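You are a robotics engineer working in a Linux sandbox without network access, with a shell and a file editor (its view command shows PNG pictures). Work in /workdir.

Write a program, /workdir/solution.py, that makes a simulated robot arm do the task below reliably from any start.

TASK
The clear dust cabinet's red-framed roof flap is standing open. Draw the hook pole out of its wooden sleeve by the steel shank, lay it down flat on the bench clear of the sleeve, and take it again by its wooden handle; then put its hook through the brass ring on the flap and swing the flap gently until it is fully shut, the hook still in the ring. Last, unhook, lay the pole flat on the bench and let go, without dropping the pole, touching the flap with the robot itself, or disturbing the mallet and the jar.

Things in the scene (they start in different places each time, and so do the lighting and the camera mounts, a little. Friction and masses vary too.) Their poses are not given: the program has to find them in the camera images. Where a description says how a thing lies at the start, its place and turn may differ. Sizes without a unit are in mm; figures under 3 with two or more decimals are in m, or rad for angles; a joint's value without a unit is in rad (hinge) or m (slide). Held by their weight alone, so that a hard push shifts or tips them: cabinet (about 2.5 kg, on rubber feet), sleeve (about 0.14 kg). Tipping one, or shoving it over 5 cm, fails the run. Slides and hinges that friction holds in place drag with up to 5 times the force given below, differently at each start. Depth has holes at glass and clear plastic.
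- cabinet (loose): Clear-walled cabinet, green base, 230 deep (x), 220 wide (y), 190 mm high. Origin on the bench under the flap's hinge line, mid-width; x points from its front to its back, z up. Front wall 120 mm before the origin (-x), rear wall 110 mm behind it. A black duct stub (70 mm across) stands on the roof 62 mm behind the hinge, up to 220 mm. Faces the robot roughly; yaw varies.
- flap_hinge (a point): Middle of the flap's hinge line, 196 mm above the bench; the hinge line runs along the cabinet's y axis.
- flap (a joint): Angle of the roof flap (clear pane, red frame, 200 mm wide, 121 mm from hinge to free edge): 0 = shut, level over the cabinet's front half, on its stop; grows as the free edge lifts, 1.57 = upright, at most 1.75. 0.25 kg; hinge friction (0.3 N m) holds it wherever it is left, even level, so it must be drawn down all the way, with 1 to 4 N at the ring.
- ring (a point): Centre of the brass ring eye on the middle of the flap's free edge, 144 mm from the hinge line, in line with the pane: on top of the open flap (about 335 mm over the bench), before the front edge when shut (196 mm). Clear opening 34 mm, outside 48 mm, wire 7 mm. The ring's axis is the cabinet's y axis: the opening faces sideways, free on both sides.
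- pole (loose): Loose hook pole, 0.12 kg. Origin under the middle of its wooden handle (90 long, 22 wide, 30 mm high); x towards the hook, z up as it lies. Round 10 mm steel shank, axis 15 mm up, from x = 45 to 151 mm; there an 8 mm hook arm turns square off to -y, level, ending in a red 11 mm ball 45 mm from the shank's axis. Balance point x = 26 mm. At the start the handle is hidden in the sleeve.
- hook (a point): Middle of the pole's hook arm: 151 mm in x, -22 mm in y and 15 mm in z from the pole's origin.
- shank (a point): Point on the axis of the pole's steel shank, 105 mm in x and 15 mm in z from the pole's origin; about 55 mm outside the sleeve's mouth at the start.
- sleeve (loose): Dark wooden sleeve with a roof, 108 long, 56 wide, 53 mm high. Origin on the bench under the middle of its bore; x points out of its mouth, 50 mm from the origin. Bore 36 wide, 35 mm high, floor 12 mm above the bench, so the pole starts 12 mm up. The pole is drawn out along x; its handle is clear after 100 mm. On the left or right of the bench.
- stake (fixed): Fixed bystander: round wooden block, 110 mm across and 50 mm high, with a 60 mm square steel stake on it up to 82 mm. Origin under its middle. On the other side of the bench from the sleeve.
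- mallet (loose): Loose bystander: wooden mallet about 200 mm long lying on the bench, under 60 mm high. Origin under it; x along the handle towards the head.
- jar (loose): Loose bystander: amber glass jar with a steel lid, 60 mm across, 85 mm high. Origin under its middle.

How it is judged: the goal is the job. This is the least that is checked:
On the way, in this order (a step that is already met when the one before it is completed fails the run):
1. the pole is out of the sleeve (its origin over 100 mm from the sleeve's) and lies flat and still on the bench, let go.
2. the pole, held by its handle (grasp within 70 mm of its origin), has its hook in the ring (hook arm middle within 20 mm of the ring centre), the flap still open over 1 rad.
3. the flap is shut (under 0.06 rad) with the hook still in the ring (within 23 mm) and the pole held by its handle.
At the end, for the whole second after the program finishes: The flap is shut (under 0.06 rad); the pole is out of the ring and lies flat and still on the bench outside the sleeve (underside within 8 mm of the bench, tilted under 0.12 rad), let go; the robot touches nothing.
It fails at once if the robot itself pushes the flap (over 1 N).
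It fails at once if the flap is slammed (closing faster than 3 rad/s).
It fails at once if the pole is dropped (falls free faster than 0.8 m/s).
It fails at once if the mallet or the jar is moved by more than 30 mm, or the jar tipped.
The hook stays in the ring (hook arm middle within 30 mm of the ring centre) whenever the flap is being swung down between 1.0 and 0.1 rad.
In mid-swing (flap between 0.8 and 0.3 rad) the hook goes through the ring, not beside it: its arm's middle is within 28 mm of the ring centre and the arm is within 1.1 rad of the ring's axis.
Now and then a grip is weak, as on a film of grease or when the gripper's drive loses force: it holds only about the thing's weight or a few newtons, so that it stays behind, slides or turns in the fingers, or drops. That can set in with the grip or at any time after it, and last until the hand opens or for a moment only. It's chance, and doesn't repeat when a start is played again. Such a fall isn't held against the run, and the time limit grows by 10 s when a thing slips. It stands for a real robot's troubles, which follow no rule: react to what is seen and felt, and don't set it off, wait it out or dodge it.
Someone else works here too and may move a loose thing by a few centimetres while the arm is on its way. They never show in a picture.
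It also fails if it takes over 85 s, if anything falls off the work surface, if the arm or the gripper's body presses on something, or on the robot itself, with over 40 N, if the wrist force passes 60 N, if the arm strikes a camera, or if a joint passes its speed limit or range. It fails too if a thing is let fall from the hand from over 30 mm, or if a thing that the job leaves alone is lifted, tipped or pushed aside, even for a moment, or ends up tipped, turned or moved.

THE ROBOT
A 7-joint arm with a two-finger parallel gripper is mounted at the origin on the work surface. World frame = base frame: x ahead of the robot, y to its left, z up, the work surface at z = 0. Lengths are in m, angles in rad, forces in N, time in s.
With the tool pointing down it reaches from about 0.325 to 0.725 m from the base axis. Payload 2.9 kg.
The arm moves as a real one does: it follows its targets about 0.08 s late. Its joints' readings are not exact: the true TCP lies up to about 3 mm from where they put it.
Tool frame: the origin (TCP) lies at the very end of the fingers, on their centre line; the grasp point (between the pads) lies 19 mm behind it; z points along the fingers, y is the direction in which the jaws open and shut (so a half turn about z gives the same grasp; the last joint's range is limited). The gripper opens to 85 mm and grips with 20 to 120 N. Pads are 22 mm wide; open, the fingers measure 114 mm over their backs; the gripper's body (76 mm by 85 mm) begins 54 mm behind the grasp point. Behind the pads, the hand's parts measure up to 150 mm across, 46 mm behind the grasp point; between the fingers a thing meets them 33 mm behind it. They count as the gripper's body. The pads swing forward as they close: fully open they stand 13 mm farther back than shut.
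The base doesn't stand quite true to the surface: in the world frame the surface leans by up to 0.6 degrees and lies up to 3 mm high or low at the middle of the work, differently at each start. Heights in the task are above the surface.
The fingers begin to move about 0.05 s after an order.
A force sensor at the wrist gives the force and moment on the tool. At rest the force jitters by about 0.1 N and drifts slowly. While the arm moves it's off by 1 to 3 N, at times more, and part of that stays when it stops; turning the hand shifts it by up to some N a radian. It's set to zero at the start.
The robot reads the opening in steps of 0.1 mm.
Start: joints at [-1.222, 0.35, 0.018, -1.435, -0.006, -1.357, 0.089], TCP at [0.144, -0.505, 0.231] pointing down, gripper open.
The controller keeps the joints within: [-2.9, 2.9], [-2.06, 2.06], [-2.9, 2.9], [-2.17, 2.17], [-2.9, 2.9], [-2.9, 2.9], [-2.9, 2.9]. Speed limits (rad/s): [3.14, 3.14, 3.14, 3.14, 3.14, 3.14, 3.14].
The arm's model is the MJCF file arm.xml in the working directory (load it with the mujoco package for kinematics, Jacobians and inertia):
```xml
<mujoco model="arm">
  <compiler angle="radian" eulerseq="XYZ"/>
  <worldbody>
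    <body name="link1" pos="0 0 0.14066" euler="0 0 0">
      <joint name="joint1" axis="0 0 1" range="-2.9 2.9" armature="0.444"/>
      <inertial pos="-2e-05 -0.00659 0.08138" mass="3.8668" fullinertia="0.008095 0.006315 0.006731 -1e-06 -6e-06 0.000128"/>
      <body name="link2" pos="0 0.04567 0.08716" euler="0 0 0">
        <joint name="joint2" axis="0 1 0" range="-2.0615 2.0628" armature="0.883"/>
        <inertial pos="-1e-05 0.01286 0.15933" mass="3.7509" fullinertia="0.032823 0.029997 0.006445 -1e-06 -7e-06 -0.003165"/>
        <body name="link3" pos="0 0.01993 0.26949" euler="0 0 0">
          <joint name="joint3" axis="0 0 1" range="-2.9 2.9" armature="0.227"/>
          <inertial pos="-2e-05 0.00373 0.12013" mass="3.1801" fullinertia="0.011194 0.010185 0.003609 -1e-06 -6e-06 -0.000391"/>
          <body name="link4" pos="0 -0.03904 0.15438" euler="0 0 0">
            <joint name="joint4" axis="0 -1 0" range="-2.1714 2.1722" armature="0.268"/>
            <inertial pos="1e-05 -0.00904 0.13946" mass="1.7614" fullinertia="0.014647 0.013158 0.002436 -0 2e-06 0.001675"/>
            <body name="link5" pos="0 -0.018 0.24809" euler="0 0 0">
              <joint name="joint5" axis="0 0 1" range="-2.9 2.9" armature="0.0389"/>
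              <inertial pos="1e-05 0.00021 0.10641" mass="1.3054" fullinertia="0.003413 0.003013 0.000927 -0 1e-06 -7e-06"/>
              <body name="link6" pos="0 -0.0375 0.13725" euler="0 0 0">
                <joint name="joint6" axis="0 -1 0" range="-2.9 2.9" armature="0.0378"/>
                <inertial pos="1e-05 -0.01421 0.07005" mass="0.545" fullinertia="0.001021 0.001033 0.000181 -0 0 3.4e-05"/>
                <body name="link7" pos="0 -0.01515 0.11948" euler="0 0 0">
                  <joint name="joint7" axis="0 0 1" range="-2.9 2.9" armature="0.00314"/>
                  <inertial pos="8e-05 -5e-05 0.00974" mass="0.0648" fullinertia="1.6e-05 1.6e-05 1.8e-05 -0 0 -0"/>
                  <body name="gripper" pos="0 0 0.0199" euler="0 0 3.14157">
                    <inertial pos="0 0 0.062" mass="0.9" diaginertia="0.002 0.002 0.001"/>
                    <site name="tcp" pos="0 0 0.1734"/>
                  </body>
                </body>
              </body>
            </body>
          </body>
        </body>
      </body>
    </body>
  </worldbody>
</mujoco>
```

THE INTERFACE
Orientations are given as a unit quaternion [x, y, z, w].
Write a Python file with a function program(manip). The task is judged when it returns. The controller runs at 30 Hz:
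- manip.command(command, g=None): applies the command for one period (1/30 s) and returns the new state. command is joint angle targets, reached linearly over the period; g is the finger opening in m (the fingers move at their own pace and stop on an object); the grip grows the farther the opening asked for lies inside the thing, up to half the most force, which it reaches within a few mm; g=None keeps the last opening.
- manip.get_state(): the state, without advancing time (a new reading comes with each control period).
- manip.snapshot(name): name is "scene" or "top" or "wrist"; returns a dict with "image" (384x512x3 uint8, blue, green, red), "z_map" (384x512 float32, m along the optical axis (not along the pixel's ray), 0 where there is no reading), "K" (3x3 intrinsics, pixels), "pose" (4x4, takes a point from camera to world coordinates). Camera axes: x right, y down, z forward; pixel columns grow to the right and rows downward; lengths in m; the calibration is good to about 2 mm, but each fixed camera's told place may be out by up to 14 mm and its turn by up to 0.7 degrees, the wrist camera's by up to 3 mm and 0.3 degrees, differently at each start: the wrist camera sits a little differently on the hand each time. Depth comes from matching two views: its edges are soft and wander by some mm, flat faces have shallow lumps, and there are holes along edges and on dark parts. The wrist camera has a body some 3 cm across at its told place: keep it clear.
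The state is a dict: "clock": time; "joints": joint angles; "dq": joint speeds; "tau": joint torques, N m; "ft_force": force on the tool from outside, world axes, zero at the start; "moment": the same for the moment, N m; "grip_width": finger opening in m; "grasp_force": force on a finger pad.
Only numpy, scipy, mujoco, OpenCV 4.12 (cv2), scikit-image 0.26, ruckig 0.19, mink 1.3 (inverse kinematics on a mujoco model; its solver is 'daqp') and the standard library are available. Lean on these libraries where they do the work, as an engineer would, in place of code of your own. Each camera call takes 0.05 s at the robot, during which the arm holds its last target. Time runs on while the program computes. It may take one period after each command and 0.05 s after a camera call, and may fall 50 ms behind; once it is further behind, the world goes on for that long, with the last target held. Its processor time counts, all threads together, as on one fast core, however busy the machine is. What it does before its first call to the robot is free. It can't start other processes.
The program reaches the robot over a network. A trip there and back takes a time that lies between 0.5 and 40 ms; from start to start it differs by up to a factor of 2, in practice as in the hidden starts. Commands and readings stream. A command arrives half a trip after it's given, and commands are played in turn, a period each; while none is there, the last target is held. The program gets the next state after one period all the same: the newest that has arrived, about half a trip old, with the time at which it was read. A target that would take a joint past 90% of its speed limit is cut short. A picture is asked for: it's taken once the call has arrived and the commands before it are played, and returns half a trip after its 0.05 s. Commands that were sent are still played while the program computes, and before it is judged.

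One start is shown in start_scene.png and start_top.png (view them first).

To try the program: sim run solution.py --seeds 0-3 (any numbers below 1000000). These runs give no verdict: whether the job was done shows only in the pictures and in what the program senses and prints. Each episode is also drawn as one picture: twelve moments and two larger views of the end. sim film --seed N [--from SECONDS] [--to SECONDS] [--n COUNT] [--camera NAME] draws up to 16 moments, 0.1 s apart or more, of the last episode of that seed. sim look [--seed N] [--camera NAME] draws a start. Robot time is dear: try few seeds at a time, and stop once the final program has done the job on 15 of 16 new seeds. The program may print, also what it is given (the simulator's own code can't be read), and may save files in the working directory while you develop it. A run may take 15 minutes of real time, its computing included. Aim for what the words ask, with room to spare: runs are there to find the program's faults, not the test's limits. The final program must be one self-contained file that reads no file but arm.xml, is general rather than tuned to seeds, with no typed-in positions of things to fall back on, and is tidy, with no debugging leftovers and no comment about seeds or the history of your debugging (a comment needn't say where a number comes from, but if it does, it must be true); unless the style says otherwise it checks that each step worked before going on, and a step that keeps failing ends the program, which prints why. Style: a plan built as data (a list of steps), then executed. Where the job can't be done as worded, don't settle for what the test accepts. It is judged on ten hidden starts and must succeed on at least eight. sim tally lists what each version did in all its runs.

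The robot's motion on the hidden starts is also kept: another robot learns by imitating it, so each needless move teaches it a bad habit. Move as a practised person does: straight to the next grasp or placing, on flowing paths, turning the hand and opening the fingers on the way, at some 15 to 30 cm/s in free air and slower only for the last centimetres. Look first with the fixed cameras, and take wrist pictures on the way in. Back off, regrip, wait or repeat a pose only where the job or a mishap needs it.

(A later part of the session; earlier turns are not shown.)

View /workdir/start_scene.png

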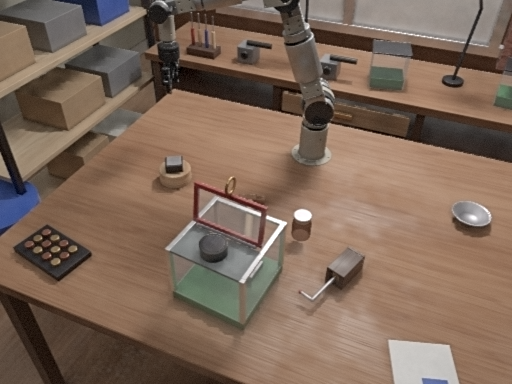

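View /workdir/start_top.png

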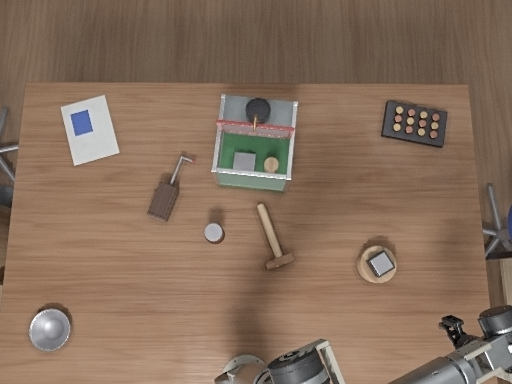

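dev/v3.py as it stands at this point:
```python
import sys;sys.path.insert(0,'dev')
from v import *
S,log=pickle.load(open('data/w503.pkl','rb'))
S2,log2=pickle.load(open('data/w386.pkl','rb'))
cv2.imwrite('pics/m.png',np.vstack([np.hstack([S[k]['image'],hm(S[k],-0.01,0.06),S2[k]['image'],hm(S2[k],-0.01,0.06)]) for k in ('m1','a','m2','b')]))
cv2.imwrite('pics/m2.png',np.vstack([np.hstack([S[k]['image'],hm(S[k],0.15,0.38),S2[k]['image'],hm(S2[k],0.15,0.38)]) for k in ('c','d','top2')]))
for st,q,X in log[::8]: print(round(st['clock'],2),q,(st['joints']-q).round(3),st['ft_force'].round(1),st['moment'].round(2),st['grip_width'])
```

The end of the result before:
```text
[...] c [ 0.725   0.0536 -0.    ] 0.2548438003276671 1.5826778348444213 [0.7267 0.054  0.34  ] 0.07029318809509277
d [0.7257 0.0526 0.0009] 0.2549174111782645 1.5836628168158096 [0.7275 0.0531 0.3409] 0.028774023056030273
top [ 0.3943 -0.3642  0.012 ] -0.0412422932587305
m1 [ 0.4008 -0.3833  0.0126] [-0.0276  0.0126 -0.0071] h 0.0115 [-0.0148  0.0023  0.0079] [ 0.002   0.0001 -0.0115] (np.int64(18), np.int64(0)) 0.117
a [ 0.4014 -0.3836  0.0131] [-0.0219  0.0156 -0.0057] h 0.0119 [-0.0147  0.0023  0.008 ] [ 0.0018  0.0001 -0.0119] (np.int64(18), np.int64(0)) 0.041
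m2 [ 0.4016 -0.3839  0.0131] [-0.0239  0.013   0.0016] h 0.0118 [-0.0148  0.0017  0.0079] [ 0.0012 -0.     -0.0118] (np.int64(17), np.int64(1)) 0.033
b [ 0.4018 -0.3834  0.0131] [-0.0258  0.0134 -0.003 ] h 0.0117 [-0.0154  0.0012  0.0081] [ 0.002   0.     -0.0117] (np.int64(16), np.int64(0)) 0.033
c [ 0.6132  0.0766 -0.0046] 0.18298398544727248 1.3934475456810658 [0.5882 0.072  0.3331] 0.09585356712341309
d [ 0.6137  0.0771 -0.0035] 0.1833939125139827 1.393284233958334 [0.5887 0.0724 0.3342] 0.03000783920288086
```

```bash
cd /workdir; cat > dev/tail.py <<'E'

# ======== dev logging
import pickle as _pk, time as _t
_program = program
class _Rec:
    def __init__(s,m): s.m=m;s.log=[];s.shots=[];s.t=0;s.step='';s.job=None
    def get_state(s): return s.m.get_state()
    def command(s,q,g=None):
        st=s.m.command(q,_inject(s,g));s.t=st['clock'];s.log.append((s.step,st,np.array(q),g));return st
    def snapshot(s,n):
        x=s.m.snapshot(n);s.shots.append((s.step,s.t,n,x));return x
def _inject(s,g): return g
def program(manip):
    rec=_Rec(manip);np.set_printoptions(precision=1,suppress=True,linewidth=200)
    def wrap(cls,name,after):
        f=getattr(cls,name)
        def g(self,*a,**k):
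            r=f(self,*a,**k);rec.job=self;after(self,r);return r
        setattr(cls,name,g)
    def gr(j,r):
        d=inv(HANDLE_GRIP)@j.grip;e=Rotation.from_matrix((inv(j.grip)@DOWN)[:3,:3]).as_euler('YZX') if 0 else Rotation.from_matrix((j.grip@inv(DOWN))[:3,:3]).as_euler('XYZ')
        print(f'  {rec.t:.2f} grip at',j.grip[:3,3]*1e3,'rpy deg',np.degrees(e),'shift %.1f'%(r*1e3))
    wrap(Job,'see_grip',gr)
    wrap(Job,'see_cabinet',lambda j,r:print(f'  {rec.t:.2f} cab',j.scene.cabinet[:3,3]*1e3,'yaw %.3f flap %.3f'%(heading(j.scene.cabinet),j.scene.flap),'hook',j.hook_offset()*1e3,'F',j.arm.force))
    wrap(Job,'see_pole_lying',lambda j,r:print(f'  {rec.t:.2f} pole',j.scene.pole[:3,3]*1e3,'h %.1f'%(j.scene.height(j.scene.pole)*1e3),'ypr',np.degrees(Rotation.from_matrix(j.scene.pole[:3,:3]).as_euler('ZYX')),'moved %.1f'%(r[0]*1e3)))
    wrap(Job,'choose_draw',lambda j,r:print(f'  {rec.t:.2f} lean %.2f swerve %.2f'%(r[0][1,2],r[1])))
    def named(st):
        def act(job):
            rec.step=st.name;print(f'{rec.t:.2f} {st.name}');return st.act(job)
        return st._replace(act=act,remedy=tuple(named(r) for r in st.remedy) if 0 else st.remedy)
    PLAN[:]=[named(st) for st in PLAN]
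    try: _program(rec)
    finally:
        key=int(rec.shots[1][3]['image'].astype(np.int64).sum())%100000
        shots=[(a,b,c,{**d,'z_map':d['z_map']}) for a,b,c,d in rec.shots]
        _pk.dump((rec.log,shots),open(f'data/r{key}.pkl','wb'));print('KEY',key)
E
cat > dev/run.sh <<'E'
#!/bin/bash
cd /workdir; cat solution.py dev/tail.py $2 > dev/logged.py; sim run dev/logged.py --seeds $1
E
chmod +x dev/run.sh; dev/run.sh 1
```

```text
seed 1: ran (16.79 s)
  peaks (forces smoothed over 0.04 s; joint_speed as a share of its limit): {'wrist_N': 14.83, 'joint_speed': 0.65}
  printed:
    0.00 survey the bench
    0.00 take the pole by its shank
      0.00 lean -0.00 swerve 0.00
      2.00 pole [ 402.5 -382.3   13.1] h 12.1 ypr [-2.2  0.9 -0.5] moved 19.9
      2.70 pole [ 401.7 -383.2   13.3] h 11.8 ypr [-1.7  0.9 -0.6] moved 1.3
    3.94 draw it out of the sleeve
      4.94 grip at [81.8 -2.2  7.4] rpy deg [-0.7  0.3  0. ] shift 2.2
    4.94 lay it down
      5.55 grip at [81.9 -1.9  7.3] rpy deg [-0.3  0.6 -0.2] shift 0.6
    6.68 take it by its handle
      7.42 pole [ 534.3 -362.7   -1.4] h -0.2 ypr [-23.8   0.8   0.1] moved 3.3
    8.53 put the hook through the ring
      11.43 grip at [32.6 -1.9 11.9] rpy deg [  0.4 -35.1   0. ] shift 2.2
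      11.53 cab [613.7  77.1  -3.5] yaw 0.182 flap 1.393 hook [-39.5  11.4 -65.3] F [-0.2  1.4 -1.7]
      12.12 grip at [32.6 -1.6 11.8] rpy deg [  0.4 -35.2  -0.2] shift 0.1
      12.23 cab [613.7  76.9  -3.7] yaw 0.182 flap 1.391 hook [ -4.4  42.7 -12. ] F [ 0.7  1.5 -1.5]
      13.00 grip at [32.7 -1.8 11.9] rpy deg [  0.8 -35.2  -0.2] shift 0.2
      13.10 cab [614.   77.4  -3.2] yaw 0.184 flap 1.392 hook [ 0.3 -4.5 -1.5] F [ 0.1  0.8 -0.5]
    13.10 swing the flap shut
      13.50 grip at [33.1 -1.8 11.8] rpy deg [ -0.1 -35.   -0.4] shift 0.5
      13.61 cab [613.6  77.   -3.3] yaw 0.183 flap 1.390 hook [ -0.1   2.2 -14.5] F [ 4.2  1.  -0.3]
      14.24 grip at [32.4 -2.  11.8] rpy deg [  0.9 -34.2   0.1] shift 2.1
      14.34 cab [614.4  76.7  -1.8] yaw 0.189 flap 0.805 hook [  2.8   5.3 -13.5] F [2.3 1.5 5.8]
      15.24 grip at [32.1 -1.5 11.5] rpy deg [  1.3 -33.9   0.1] shift 1.3
      15.34 cab [614.4  76.8   0.4] yaw 0.183 flap -0.005 hook [  4.3   3.6 -12.5] F [-5.8  0.8 12.7]
    15.34 unhook
    Stopped: could not unhook: the hand met an unexpected force
    KEY 91823
seed 1 drawn, picture: /workdir/pics/film_16_1.png
1 run
```

```bash
cd /workdir; cat > dev/show.py <<'E'
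import sys,pickle;sys.path[:0]=['.','dev']
import numpy as np,cv2,solution as S
np.set_printoptions(precision=2,suppress=True,linewidth=200,floatmode='fixed')
log,shots=pickle.load(open(f'data/r{sys.argv[1]}.pkl','rb'))
K=S.Kinematics()
if len(sys.argv)>2:
    a,b=float(sys.argv[2]),float(sys.argv[3]);n=int(sys.argv[4]) if len(sys.argv)>4 else 1
    for step,st,q,g in log[::n]:
        if a<=st['clock']<=b: print('%.2f'%st['clock'],step[:8],(K.tool(q)[:3,3]*1e3).round(1),((K.tool(np.array(st['joints']))-K.tool(q))[:3,3]*1e3).round(1),'F',st['ft_force'].round(1),'M',st['moment'],'w %.1f g %.0f N %.1f'%(st['grip_width']*1e3,g*1e3,st['grasp_force']))
ims=[cv2.putText(x['image'].copy(),f'{t:.1f} {s}',(4,376),0,0.6,(0,255,255),2) for s,t,n,x in shots[2:] if n=='wrist']
ims+=[np.zeros_like(ims[0])]*(-len(ims)%4)
cv2.imwrite('pics/m.png',np.vstack([np.hstack(ims[i:i+4]) for i in range(0,len(ims),4)]))
E
python dev/show.py 91823 3.2 4.2; python dev/show.py 91823 5.8 6.6;python dev/show.py 91823 12.9 16
```

View /workdir/pics/m.png

```text
3.21 take the [ 484.10 -385.50   38.40] [-1.20 -2.00  7.60] F [ 1.40  0.80 -1.40] M [ 0.02 -0.02  0.02] w 42.0 g 42 N 0.0
3.24 take the [ 484.10 -385.50   35.70] [-1.20 -2.00  7.60] F [ 0.50  1.60 -1.00] M [ 0.01 -0.01  0.01] w 42.0 g 42 N 0.0
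3.27 take the [ 484.00 -385.50   33.10] [-1.20 -1.90  7.50] F [ 1.10  1.40 -0.60] M [ 0.01 -0.01  0.02] w 42.0 g 42 N 0.0
3.31 take the [ 484.00 -385.50   30.40] [-1.10 -1.80  7.50] F [ 0.20  1.70 -0.10] M [ 0.03 -0.02  0.02] w 42.0 g 42 N 0.0
3.34 take the [ 483.90 -385.50   27.70] [-1.10 -1.70  7.40] F [-0.30  0.90 -0.50] M [ 0.02 -0.02  0.01] w 42.0 g 42 N 0.0
3.38 take the [ 483.90 -385.50   25.10] [-1.10 -1.60  7.40] F [-0.00  0.50 -0.40] M [-0.01 -0.01  0.01] w 42.0 g 42 N 0.0
3.41 take the [ 483.80 -385.50   22.80] [-0.90 -1.40  7.00] F [1.10 0.60 0.40] M [ 0.00 -0.02  0.02] w 42.0 g 42 N 0.0
3.44 take the [ 483.80 -385.50   21.00] [-0.70 -1.00  6.20] F [1.00 0.70 1.40] M [ 0.02 -0.04  0.02] w 42.0 g 42 N 0.0
3.48 take the [ 483.80 -385.50   19.80] [-0.50 -0.70  4.90] F [ 0.80  1.20 -0.20] M [ 0.03 -0.02  0.02] w 42.0 g 42 N 0.0
3.51 take the [ 483.80 -385.50   19.20] [-0.50 -0.50  3.20] F [-0.30  1.10 -0.10] M [ 0.03 -0.02  0.03] w 42.0 g 42 N 0.0
3.54 take the [ 483.80 -385.50   19.00] [-0.50 -0.30  1.70] F [-0.30  1.00 -1.10] M [ 0.02 -0.03  0.02] w 42.0 g 42 N 0.0
3.58 take the [ 483.80 -385.50   19.00] [-0.50 -0.10  0.60] F [ 0.30  1.10 -1.00] M [ 0.01 -0.02  0.02] w 42.0 g 42 N 0.0
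3.61 take the [ 483.80 -385.50   19.00] [-0.30 -0.10  0.10] F [ 0.60  1.20 -0.80] M [ 0.03 -0.04  0.02] w 42.0 g 0 N 0.0
3.64 take the [ 483.80 -385.50   19.00] [-0.20  0.00 -0.10] F [ 1.10  1.30 -0.60] M [ 0.04 -0.04  0.02] w 42.0 g 0 N 0.0
3.74 take the [ 483.80 -385.50   19.00] [-0.10 -0.20 -0.00] F [ 0.60  1.20 -0.10] M [ 0.02 -0.02  0.03] w 28.7 g 0 N 0.0
3.77 take the [ 483.80 -385.50   19.00] [-0.10 -0.20  0.00] F [ 0.60  1.20 -0.10] M [ 0.02 -0.01  0.02] w 23.7 g 0 N 0.0
3.81 take the [ 483.80 -385.50   19.00] [-0.10 -0.20 -0.00] F [ 0.50  1.10 -0.00] M [ 0.02 -0.02  0.02] w 18.7 g 0 N 0.0
3.84 take the [ 483.80 -385.50   19.00] [-0.00 -0.20  0.00] F [ 0.50  1.50 -0.20] M [-0.07 -0.01  0.02] w 13.7 g 0 N 0.5
3.88 take the [ 483.80 -385.50   19.00] [ 0.00 -0.30  0.00] F [ 0.10  1.30 -0.60] M [-0.16 -0.01  0.20] w 8.8 g 0 N 20.2
3.91 take the [ 483.80 -385.50   19.00] [ 0.20 -0.40  0.20] F [0.60 2.10 1.30] M [ 0.15 -0.08  0.02] w 7.3 g 0 N 60.1
3.94 take the [ 483.80 -385.50   19.00] [ 0.10 -0.50  0.10] F [0.20 0.90 0.90] M [0.01 0.02 0.02] w 7.3 g 0 N 60.1
3.98 draw it  [ 483.80 -385.50   19.00] [ 0.10 -0.40  0.10] F [0.40 1.20 1.10] M [ 0.02 -0.02  0.01] w 7.3 g 0 N 60.1
4.01 draw it  [ 484.10 -385.50   19.10] [-0.20 -0.40  0.00] F [0.40 1.40 1.20] M [ 0.08 -0.02  0.01] w 7.3 g 0 N 60.1
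4.04 draw it  [ 484.80 -385.60   19.20] [-0.80 -0.40 -0.10] F [0.60 1.20 1.30] M [ 0.00 -0.01  0.03] w 7.3 g 0 N 60.1
4.08 draw it  [ 486.10 -385.60   19.50] [-2.20 -0.30 -0.30] F [0.50 1.50 1.30] M [ 0.06 -0.02 -0.00] w 7.3 g 0 N 60.1
4.11 draw it  [ 488.30 -385.70   19.90] [-4.30 -0.20 -0.90] F [1.30 1.60 2.90] M [ 0.09 -0.09  0.00] w 7.3 g 0 N 60.2
4.14 draw it  [ 491.20 -385.80   20.30] [-7.20 -0.00 -1.60] F [0.80 1.40 3.20] M [-0.01  0.05  0.01] w 7.3 g 0 N 60.2
4.17 draw it  [ 494.70 -385.90   20.60] [-10.70   0.20  -1.90] F [-1.60  2.40  2.40] M [0.13 0.28 0.02] w 7.3 g 0 N 60.1
5.82 lay it d [ 610.40 -397.30   14.50] [1.60 4.00 3.80] F [-0.00  0.80 -1.30] M [-0.02 -0.10  0.03] w 7.3 g 0 N 59.9
5.85 lay it d [ 610.50 -397.30   12.40] [1.80 3.70 4.70] F [ 0.60  0.80 -0.90] M [-0.02 -0.11  0.01] w 7.3 g 0 N 59.9
5.88 lay it d [ 610.60 -397.30   10.50] [1.90 3.40 5.10] F [ 0.40  0.50 -1.10] M [-0.04 -0.09  0.00] w 7.3 g 0 N 59.9
5.92 lay it d [ 610.60 -397.20    8.90] [1.70 3.50 4.70] F [-0.10  1.30 -1.70] M [-0.02 -0.10  0.01] w 7.3 g 0 N 59.9
5.95 lay it d [ 610.60 -397.20    7.90] [1.40 3.60 3.60] F [-0.20  0.90 -1.70] M [-0.01 -0.10  0.00] w 7.3 g 0 N 59.8
5.98 lay it d [ 610.60 -397.20    7.50] [0.90 3.80 2.10] F [-0.70  0.10 -1.80] M [-0.01 -0.11  0.01] w 7.3 g 0 N 59.8
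6.02 lay it d [ 610.60 -397.20    7.40] [0.50 3.80 0.70] F [ 0.30  1.40 -1.70] M [-0.01 -0.12  0.01] w 7.3 g 0 N 59.8
6.05 lay it d [ 610.60 -397.20    7.40] [ 0.10  3.50 -0.30] F [ 0.40  0.60 -1.20] M [-0.01 -0.07  0.01] w 7.3 g 0 N 59.8
6.08 lay it d [ 610.60 -397.20    7.40] [ 0.20  3.10 -0.60] F [ 1.20  0.50 -1.40] M [-0.03 -0.12  0.01] w 7.3 g 0 N 59.8
6.12 lay it d [ 610.60 -397.20    7.40] [ 0.20  2.50 -0.60] F [ 0.70  1.30 -1.40] M [-0.02 -0.10  0.02] w 7.3 g 0 N 59.8
6.15 lay it d [ 610.60 -397.20    7.40] [ 0.10  1.90 -0.40] F [ 0.80  1.00 -1.30] M [-0.03 -0.10  0.01] w 7.3 g 19 N 59.8
6.18 lay it d [ 610.60 -397.20    7.40] [ 0.00  1.20 -0.20] F [ 0.60  0.80 -0.90] M [-0.02 -0.10  0.00] w 7.3 g 19 N 59.8
6.22 lay it d [ 610.60 -397.20    7.40] [-0.20  0.80 -0.30] F [0.40 1.40 0.40] M [ 0.01 -0.02  0.02] w 10.9 g 19 N 0.0
6.25 lay it d [ 610.60 -397.20    7.40] [-0.40  0.20 -0.10] F [0.50 1.40 0.50] M [ 0.00 -0.02  0.01] w 15.6 g 19 N 0.0
6.28 lay it d [ 610.60 -397.20    7.40] [-0.60 -0.40 -0.00] F [0.70 0.70 0.20] M [-0.01 -0.04  0.01] w 18.8 g 19 N 0.0
6.32 lay it d [ 610.60 -397.20    7.70] [-0.90 -0.90 -0.20] F [ 0.30  0.80 -0.40] M [ 0.01 -0.03  0.02] w 19.3 g 19 N 0.0
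6.35 lay it d [ 610.60 -397.20    8.40] [-1.30 -1.40 -1.00] F [ 0.20  0.90 -0.40] M [ 0.01 -0.03  0.02] w 19.3 g 19 N 0.0
6.38 lay it d [ 610.60 -397.20    9.70] [-1.60 -1.90 -2.30] F [ 0.20  1.00 -0.30] M [ 0.00 -0.03  0.02] w 19.3 g 19 N 0.0
6.42 lay it d [ 610.60 -397.20   12.00] [-1.90 -2.40 -4.60] F [0.20 1.30 0.30] M [0.03 0.00 0.02] w 19.3 g 19 N 0.0
6.45 lay it d [ 610.60 -397.20   15.00] [-1.90 -3.10 -7.30] F [ 0.60  0.70 -0.70] M [-0.01 -0.01  0.01] w 19.3 g 19 N 0.0
6.48 lay it d [ 610.60 -397.20   18.60] [ -1.90  -3.40 -10.40] F [ 0.70  0.10 -0.70] M [-0.03 -0.04  0.01] w 19.3 g 19 N 0.0
6.52 lay it d [ 610.60 -397.20   22.50] [ -2.00  -2.70 -13.50] F [ 0.70  0.30 -0.40] M [-0.00 -0.05  0.01] w 19.3 g 19 N 0.0
6.55 lay it d [ 610.60 -397.20   26.60] [ -2.30  -1.70 -16.30] F [ 0.30  1.80 -0.70] M [ 0.02 -0.04  0.01] w 19.3 g 19 N 0.0
6.58 lay it d [ 610.60 -397.20   30.60] [ -2.50  -1.00 -17.60] F [-0.30  1.10 -0.80] M [ 0.03 -0.03  0.01] w 19.3 g 19 N 0.0
12.90 put the  [467.80  73.40 336.60] [-0.80  2.00 -0.10] F [ 1.50  1.60 -0.70] M [-0.08  0.46  0.02] w 20.8 g 0 N 61.3
12.93 put the  [468.00  72.00 336.60] [-0.70  1.10  0.10] F [ 1.00  1.50 -0.00] M [-0.09  0.46  0.03] w 20.8 g 0 N 61.3
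12.97 put the  [468.10  71.20 336.60] [-0.40 -0.40  0.10] F [-0.00  1.30  0.10] M [-0.12  0.45  0.02] w 20.8 g 0 N 61.3
13.00 put the  [468.20  70.90 336.60] [-0.10 -2.20  0.00] F [0.00 0.30 0.00] M [-0.08  0.45  0.01] w 20.8 g 0 N 61.3
13.10 put the  [468.20  70.90 336.60] [ 0.30 -5.10 -0.20] F [-0.00  0.80 -0.80] M [-0.13  0.45 -0.01] w 20.8 g 0 N 61.3
13.13 swing th [468.20  70.90 336.60] [ 0.30 -4.60 -0.20] F [ 0.00  1.70 -0.30] M [-0.10  0.47  0.00] w 20.8 g 0 N 61.3
13.17 swing th [468.00  70.90 336.70] [ 0.40 -3.80 -0.30] F [-0.10  1.80 -0.10] M [-0.08  0.46  0.02] w 20.8 g 0 N 61.3
13.20 swing th [467.50  70.80 336.90] [ 0.90 -3.00 -0.50] F [-0.20  1.20 -0.50] M [-0.08  0.46  0.03] w 20.8 g 0 N 61.3
13.23 swing th [466.60  70.60 337.20] [ 1.80 -2.20 -0.90] F [ 0.30  1.10 -1.10] M [-0.10  0.50  0.01] w 20.8 g 0 N 61.3
13.27 swing th [465.00  70.30 337.80] [ 3.60 -1.10 -1.00] F [ 1.10  2.10 -1.30] M [-0.06  0.42  0.04] w 20.8 g 0 N 61.3
13.30 swing th [462.70  69.80 338.50] [ 5.50 -0.20 -1.10] F [ 1.10  2.00 -0.70] M [-0.08  0.39  0.02] w 20.8 g 0 N 61.3
13.33 swing th [459.80  69.30 339.10] [ 7.00  0.60 -1.30] F [ 1.00  1.50 -1.10] M [-0.09  0.41  0.02] w 20.8 g 0 N 61.3
13.37 swing th [456.40  68.70 339.60] [ 8.50  1.40 -1.40] F [ 0.30  1.90 -0.60] M [-0.08  0.42  0.04] w 20.8 g 0 N 61.3
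13.40 swing th [452.80  68.00 339.90] [ 9.80  2.00 -1.30] F [ 0.30  1.00 -1.20] M [-0.07  0.41  0.03] w 20.8 g 0 N 61.3
13.43 swing th [449.20  67.30 340.20] [10.70  2.30 -1.20] F [-0.40  0.90 -1.10] M [-0.08  0.41  0.02] w 20.8 g 0 N 61.3
13.47 swing th [445.60  66.60 340.40] [11.20  2.30 -1.40] F [-0.40 -0.10 -0.40] M [-0.09  0.39  0.02] w 20.8 g 0 N 61.3
13.50 swing th [442.00  66.00 340.50] [13.20  2.40 -0.50] F [ 4.00  0.90 -1.30] M [ 0.02 -0.48  0.19] w 20.8 g 0 N 61.0
13.61 swing th [438.50  65.30 340.50] [10.30  2.50  1.90] F [6.60 1.20 0.30] M [ 0.07 -1.04  0.04] w 20.8 g 0 N 60.9
13.64 swing th [434.90  64.70 340.30] [12.70  2.90  2.00] F [ 7.70  2.00 -0.20] M [ 0.09 -1.17  0.04] w 20.8 g 0 N 61.0
13.68 swing th [431.50  64.00 340.10] [14.00  3.20  2.30] F [7.40 1.50 0.60] M [ 0.08 -1.22  0.05] w 20.8 g 0 N 61.0
13.71 swing th [428.00  63.40 339.70] [14.70  3.30  2.70] F [6.40 1.70 0.10] M [ 0.09 -1.21  0.05] w 20.8 g 0 N 61.0
13.74 swing th [424.60  62.70 339.20] [15.00  3.30  3.20] F [7.90 1.30 1.20] M [ 0.08 -1.19  0.03] w 20.8 g 0 N 61.0
13.78 swing th [421.20  62.10 338.60] [14.90  3.30  3.70] F [7.40 1.10 0.60] M [ 0.09 -1.16  0.05] w 20.8 g 0 N 61.0
13.81 swing th [417.90  61.50 337.90] [14.80  3.40  4.40] F [ 7.70  0.90 -0.40] M [ 0.12 -1.21  0.09] w 20.8 g 0 N 60.9
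13.84 swing th [414.70  60.90 337.00] [14.60  3.50  5.30] F [ 7.30  1.90 -0.50] M [ 0.12 -1.24  0.10] w 20.8 g 0 N 61.0
13.88 swing th [411.50  60.30 336.00] [14.50  3.60  6.10] F [7.40 1.30 1.40] M [ 0.07 -1.32  0.05] w 20.8 g 0 N 61.1
13.91 swing th [408.40  59.70 334.80] [14.50  3.70  6.70] F [6.90 1.50 1.30] M [ 0.08 -1.37  0.02] w 20.8 g 0 N 61.1
13.94 swing th [405.40  59.20 333.60] [14.30  3.70  7.30] F [5.80 2.20 1.80] M [ 0.07 -1.43  0.03] w 20.8 g 0 N 61.2
13.97 swing th [402.50  58.60 332.20] [14.20  3.70  7.80] F [5.60 2.00 3.00] M [ 0.03 -1.48 -0.01] w 20.8 g 0 N 61.3
14.01 swing th [399.70  58.10 330.60] [14.10  3.70  8.40] F [5.70 0.30 3.00] M [ 0.05 -1.51  0.00] w 20.8 g 0 N 61.4
14.04 swing th [397.00  57.60 329.00] [13.90  3.70  8.90] F [5.30 0.70 4.30] M [ 0.07 -1.54  0.03] w 20.8 g 0 N 61.4
14.07 swing th [394.40  57.10 327.20] [13.70  3.90  9.30] F [5.30 1.40 3.60] M [ 0.09 -1.52  0.04] w 20.8 g 0 N 61.4
14.11 swing th [391.90  56.70 325.20] [13.30  4.00  9.60] F [4.90 1.40 4.10] M [ 0.13 -1.52  0.08] w 20.8 g 0 N 61.4
14.14 swing th [389.60  56.20 323.20] [13.00  4.20  9.90] F [4.80 2.00 4.30] M [ 0.12 -1.53  0.08] w 20.8 g 0 N 61.5
14.18 swing th [387.40  55.80 321.00] [12.70  4.20 10.20] F [5.40 1.90 6.20] M [ 0.12 -1.52  0.08] w 20.8 g 0 N 61.6
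14.21 swing th [385.40  55.40 318.70] [12.30  4.30 10.50] F [3.60 1.00 6.00] M [ 0.09 -1.49  0.07] w 20.8 g 0 N 61.6
14.24 swing th [383.50  55.10 316.30] [11.80  4.40 10.80] F [2.90 1.10 6.80] M [ 0.08 -1.43  0.05] w 20.8 g 0 N 61.7
14.34 swing th [381.80  54.80 313.80] [8.00 3.90 7.10] F [0.90 1.80 5.40] M [ 0.13 -1.09  0.10] w 20.8 g 0 N 61.9
14.38 swing th [380.20  54.50 311.20] [8.70 4.00 8.90] F [2.90 1.70 5.80] M [ 0.12 -1.43  0.06] w 20.8 g 0 N 61.8
14.41 swing th [378.90  54.20 308.50] [ 8.70  4.20 10.50] F [2.80 1.60 6.70] M [-0.01 -1.44  0.00] w 20.8 g 0 N 61.8
14.44 swing th [377.70  54.00 305.70] [ 8.20  4.30 11.00] F [1.30 1.50 5.30] M [-0.11 -1.19 -0.06] w 20.8 g 0 N 61.9
14.47 swing th [376.70  53.80 302.80] [ 7.40  4.40 11.10] F [-0.20  2.80  5.60] M [-0.09 -1.04 -0.04] w 20.8 g 0 N 62.0
14.51 swing th [375.80  53.70 299.80] [ 6.60  4.30 11.10] F [-0.20  1.90  5.10] M [-0.09 -0.93 -0.02] w 20.8 g 0 N 62.0
14.54 swing th [375.20  53.50 296.80] [ 5.80  4.20 11.10] F [-0.20  1.60  6.00] M [-0.08 -0.79 -0.01] w 20.8 g 0 N 62.0
14.57 swing th [374.70  53.50 293.70] [ 5.20  4.10 11.10] F [-1.30  2.50  5.90] M [-0.05 -0.71  0.00] w 20.8 g 0 N 62.1
14.61 swing th [374.40  53.40 290.60] [ 4.50  4.00 11.10] F [0.20 1.60 6.20] M [-0.04 -0.64  0.01] w 20.8 g 0 N 62.1
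14.64 swing th [374.30  53.40 287.50] [ 3.90  3.80 11.10] F [-0.30  1.50  6.60] M [-0.05 -0.62  0.02] w 20.8 g 0 N 62.1
14.68 swing th [374.40  53.40 284.30] [ 3.30  3.60 11.00] F [0.40 1.30 5.80] M [-0.03 -0.58  0.02] w 20.8 g 0 N 62.1
14.71 swing th [374.70  53.40 281.10] [ 2.70  3.50 11.00] F [-0.60  1.80  5.80] M [-0.02 -0.58  0.01] w 20.8 g 0 N 62.1
14.74 swing th [375.10  53.50 277.90] [ 2.20  3.40 11.00] F [-0.50  0.60  6.10] M [-0.02 -0.56  0.02] w 20.8 g 0 N 62.1
14.78 swing th [375.70  53.60 274.80] [ 1.70  3.20 10.80] F [1.00 1.10 4.90] M [-0.01 -0.54  0.03] w 20.8 g 0 N 62.0
14.81 swing th [376.50  53.80 271.70] [ 1.10  3.10 10.60] F [-0.00  1.10  4.70] M [-0.03 -0.59  0.03] w 20.8 g 0 N 62.0
14.84 swing th [377.30  53.90 268.30] [ 0.80  3.00 10.80] F [0.00 1.70 6.10] M [-0.03 -0.55  0.02] w 20.8 g 0 N 62.0
14.88 swing th [377.80  54.00 264.10] [ 0.90  3.00 11.80] F [0.20 0.40 6.80] M [-0.01 -0.48  0.00] w 20.8 g 0 N 62.0
14.91 swing th [378.00  54.10 259.90] [ 1.50  3.10 12.40] F [0.30 0.60 6.30] M [-0.03 -0.38  0.03] w 20.8 g 0 N 62.0
14.94 swing th [378.30  54.10 256.30] [ 2.10  3.40 12.10] F [-1.00  1.00  4.50] M [ 0.05 -0.33  0.02] w 20.8 g 0 N 62.0
14.97 swing th [378.40  54.10 253.70] [ 2.00  3.20 11.20] F [-1.60  1.20  3.80] M [ 0.03 -0.12  0.01] w 20.8 g 0 N 61.9
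15.01 swing th [378.60  54.20 252.10] [ 2.00  2.90 10.10] F [-1.20 -0.30  6.20] M [-0.06 -0.15  0.03] w 20.8 g 0 N 61.9
15.04 swing th [378.70  54.20 251.20] [2.00 3.00 8.10] F [-0.80  1.10  4.90] M [ 0.03 -0.15  0.03] w 20.8 g 0 N 61.9
15.07 swing th [378.70  54.20 250.90] [2.10 2.90 5.90] F [-0.70  1.20  4.40] M [ 0.04 -0.16  0.02] w 20.8 g 0 N 61.9
15.11 swing th [378.70  54.20 250.80] [1.20 2.70 4.70] F [-5.60  0.60 12.60] M [-0.03  0.13  0.01] w 20.8 g 0 N 62.9
15.14 swing th [378.70  54.20 250.80] [1.00 2.70 4.40] F [-5.80  0.80 15.20] M [-0.01  0.27  0.01] w 20.8 g 0 N 63.1
15.18 swing th [378.70  54.20 250.80] [0.60 3.00 4.00] F [-6.00  0.40 11.70] M [-0.08  0.20  0.03] w 20.8 g 0 N 62.8
15.21 swing th [378.70  54.20 250.80] [0.40 3.50 3.80] F [-6.90  0.40 13.40] M [-0.19  0.57 -0.06] w 20.8 g 0 N 62.9
15.24 swing th [378.70  54.20 250.80] [0.30 3.70 3.70] F [-5.50  0.40 12.50] M [-0.36  0.32 -0.14] w 20.8 g 0 N 62.8
15.34 swing th [378.70  54.20 250.80] [0.40 3.50 3.70] F [-5.90  1.20 12.90] M [-0.11  0.42 -0.03] w 20.8 g 0 N 62.9
15.38 unhook [378.70  54.20 250.80] [0.40 3.40 3.70] F [-6.10  1.10 13.30] M [-0.05  0.47 -0.02] w 20.8 g 0 N 62.8
15.41 unhook [379.10  57.60 254.50] [0.00 0.00 0.00] F [-5.90  1.20 13.20] M [-0.10  0.43 -0.04] w 20.8 g 0 N 62.8
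15.44 unhook [379.10  57.60 254.50] [ 0.00 -0.00  0.00] F [-6.00  1.00 13.60] M [-0.05  0.44  0.00] w 20.8 g 0 N 62.8
15.47 unhook [379.10  57.60 254.50] [-0.00  0.20  0.00] F [-4.80  0.80 12.10] M [-0.06  0.18 -0.00] w 20.8 g 0 N 62.8
```

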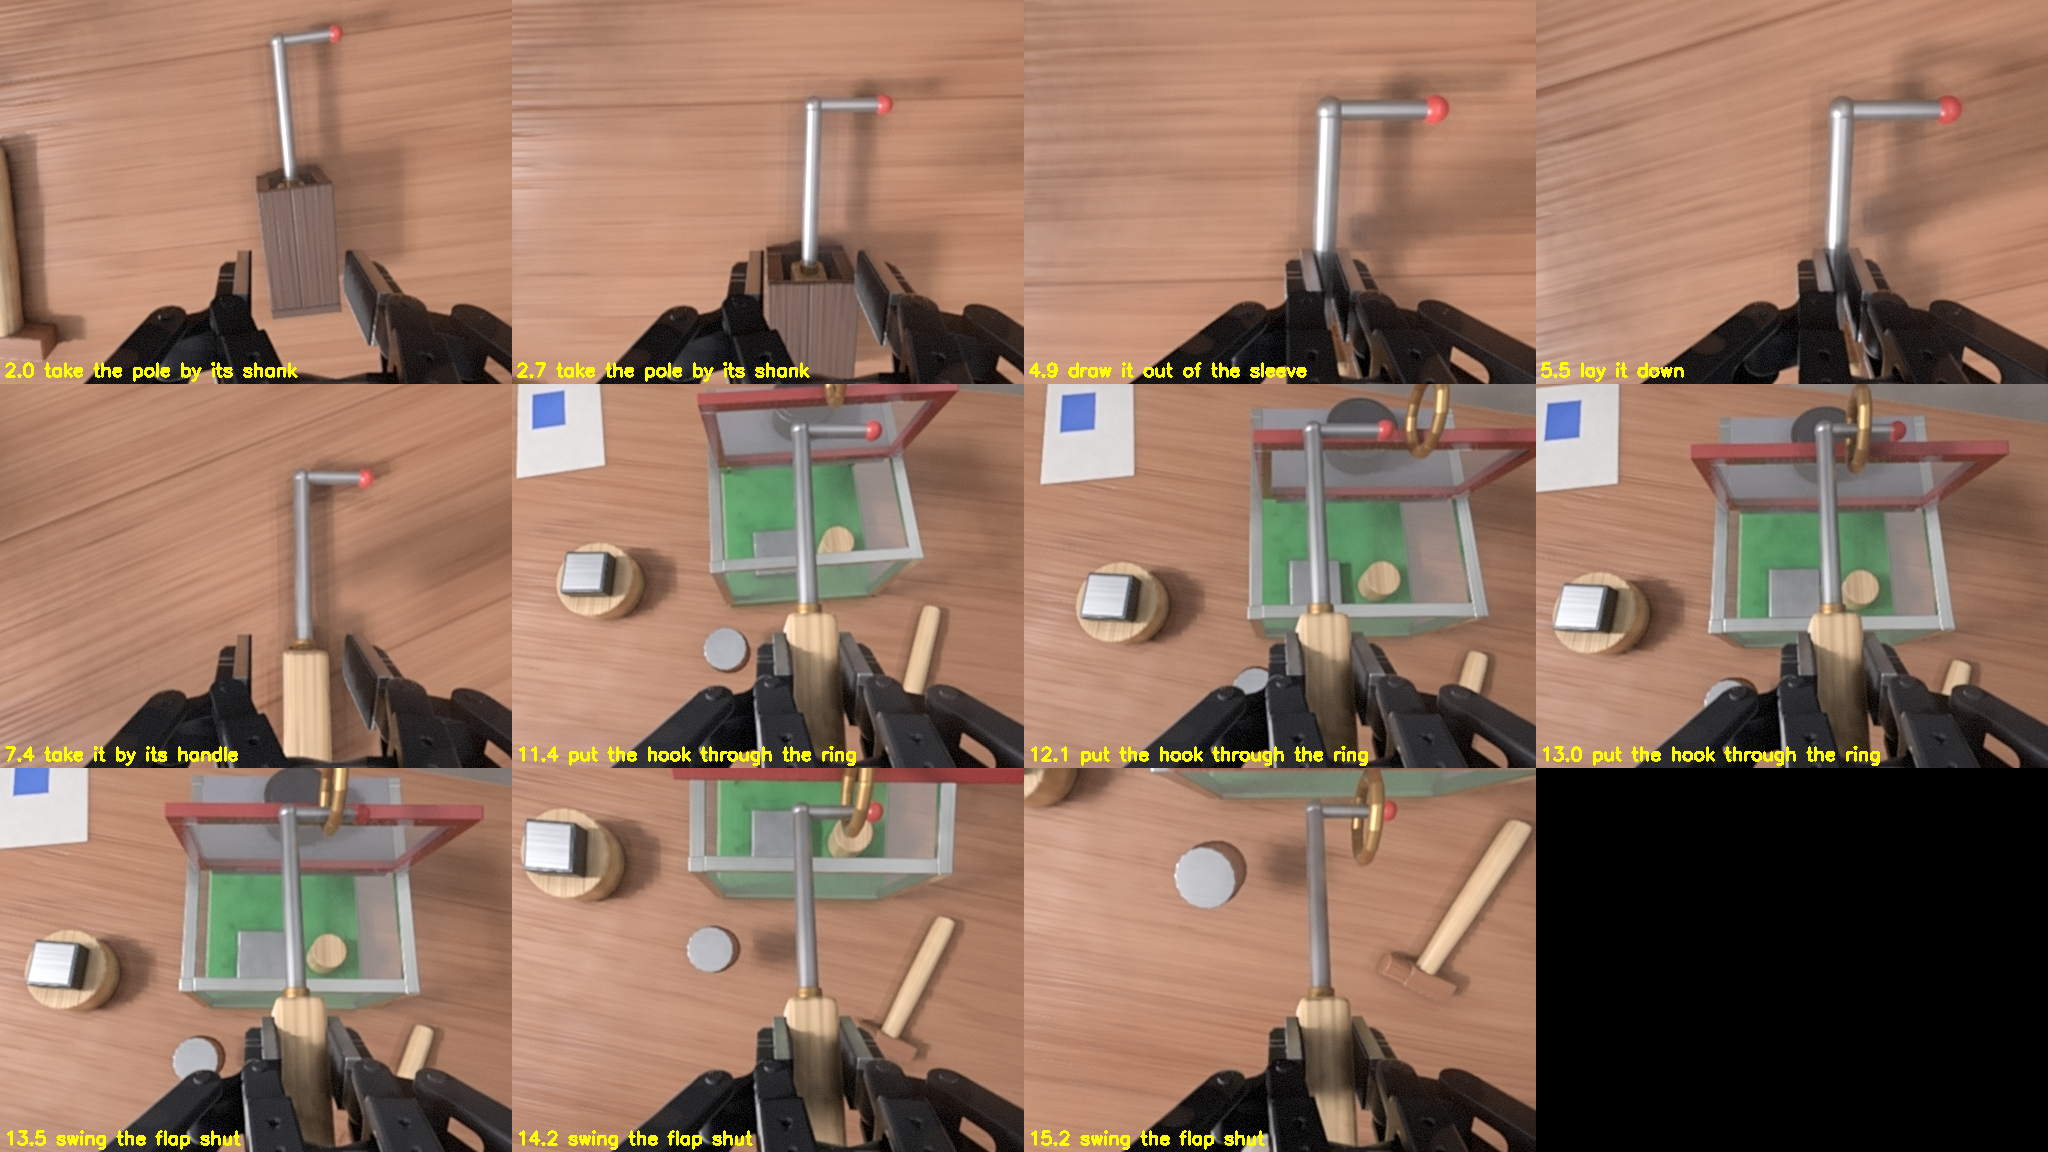

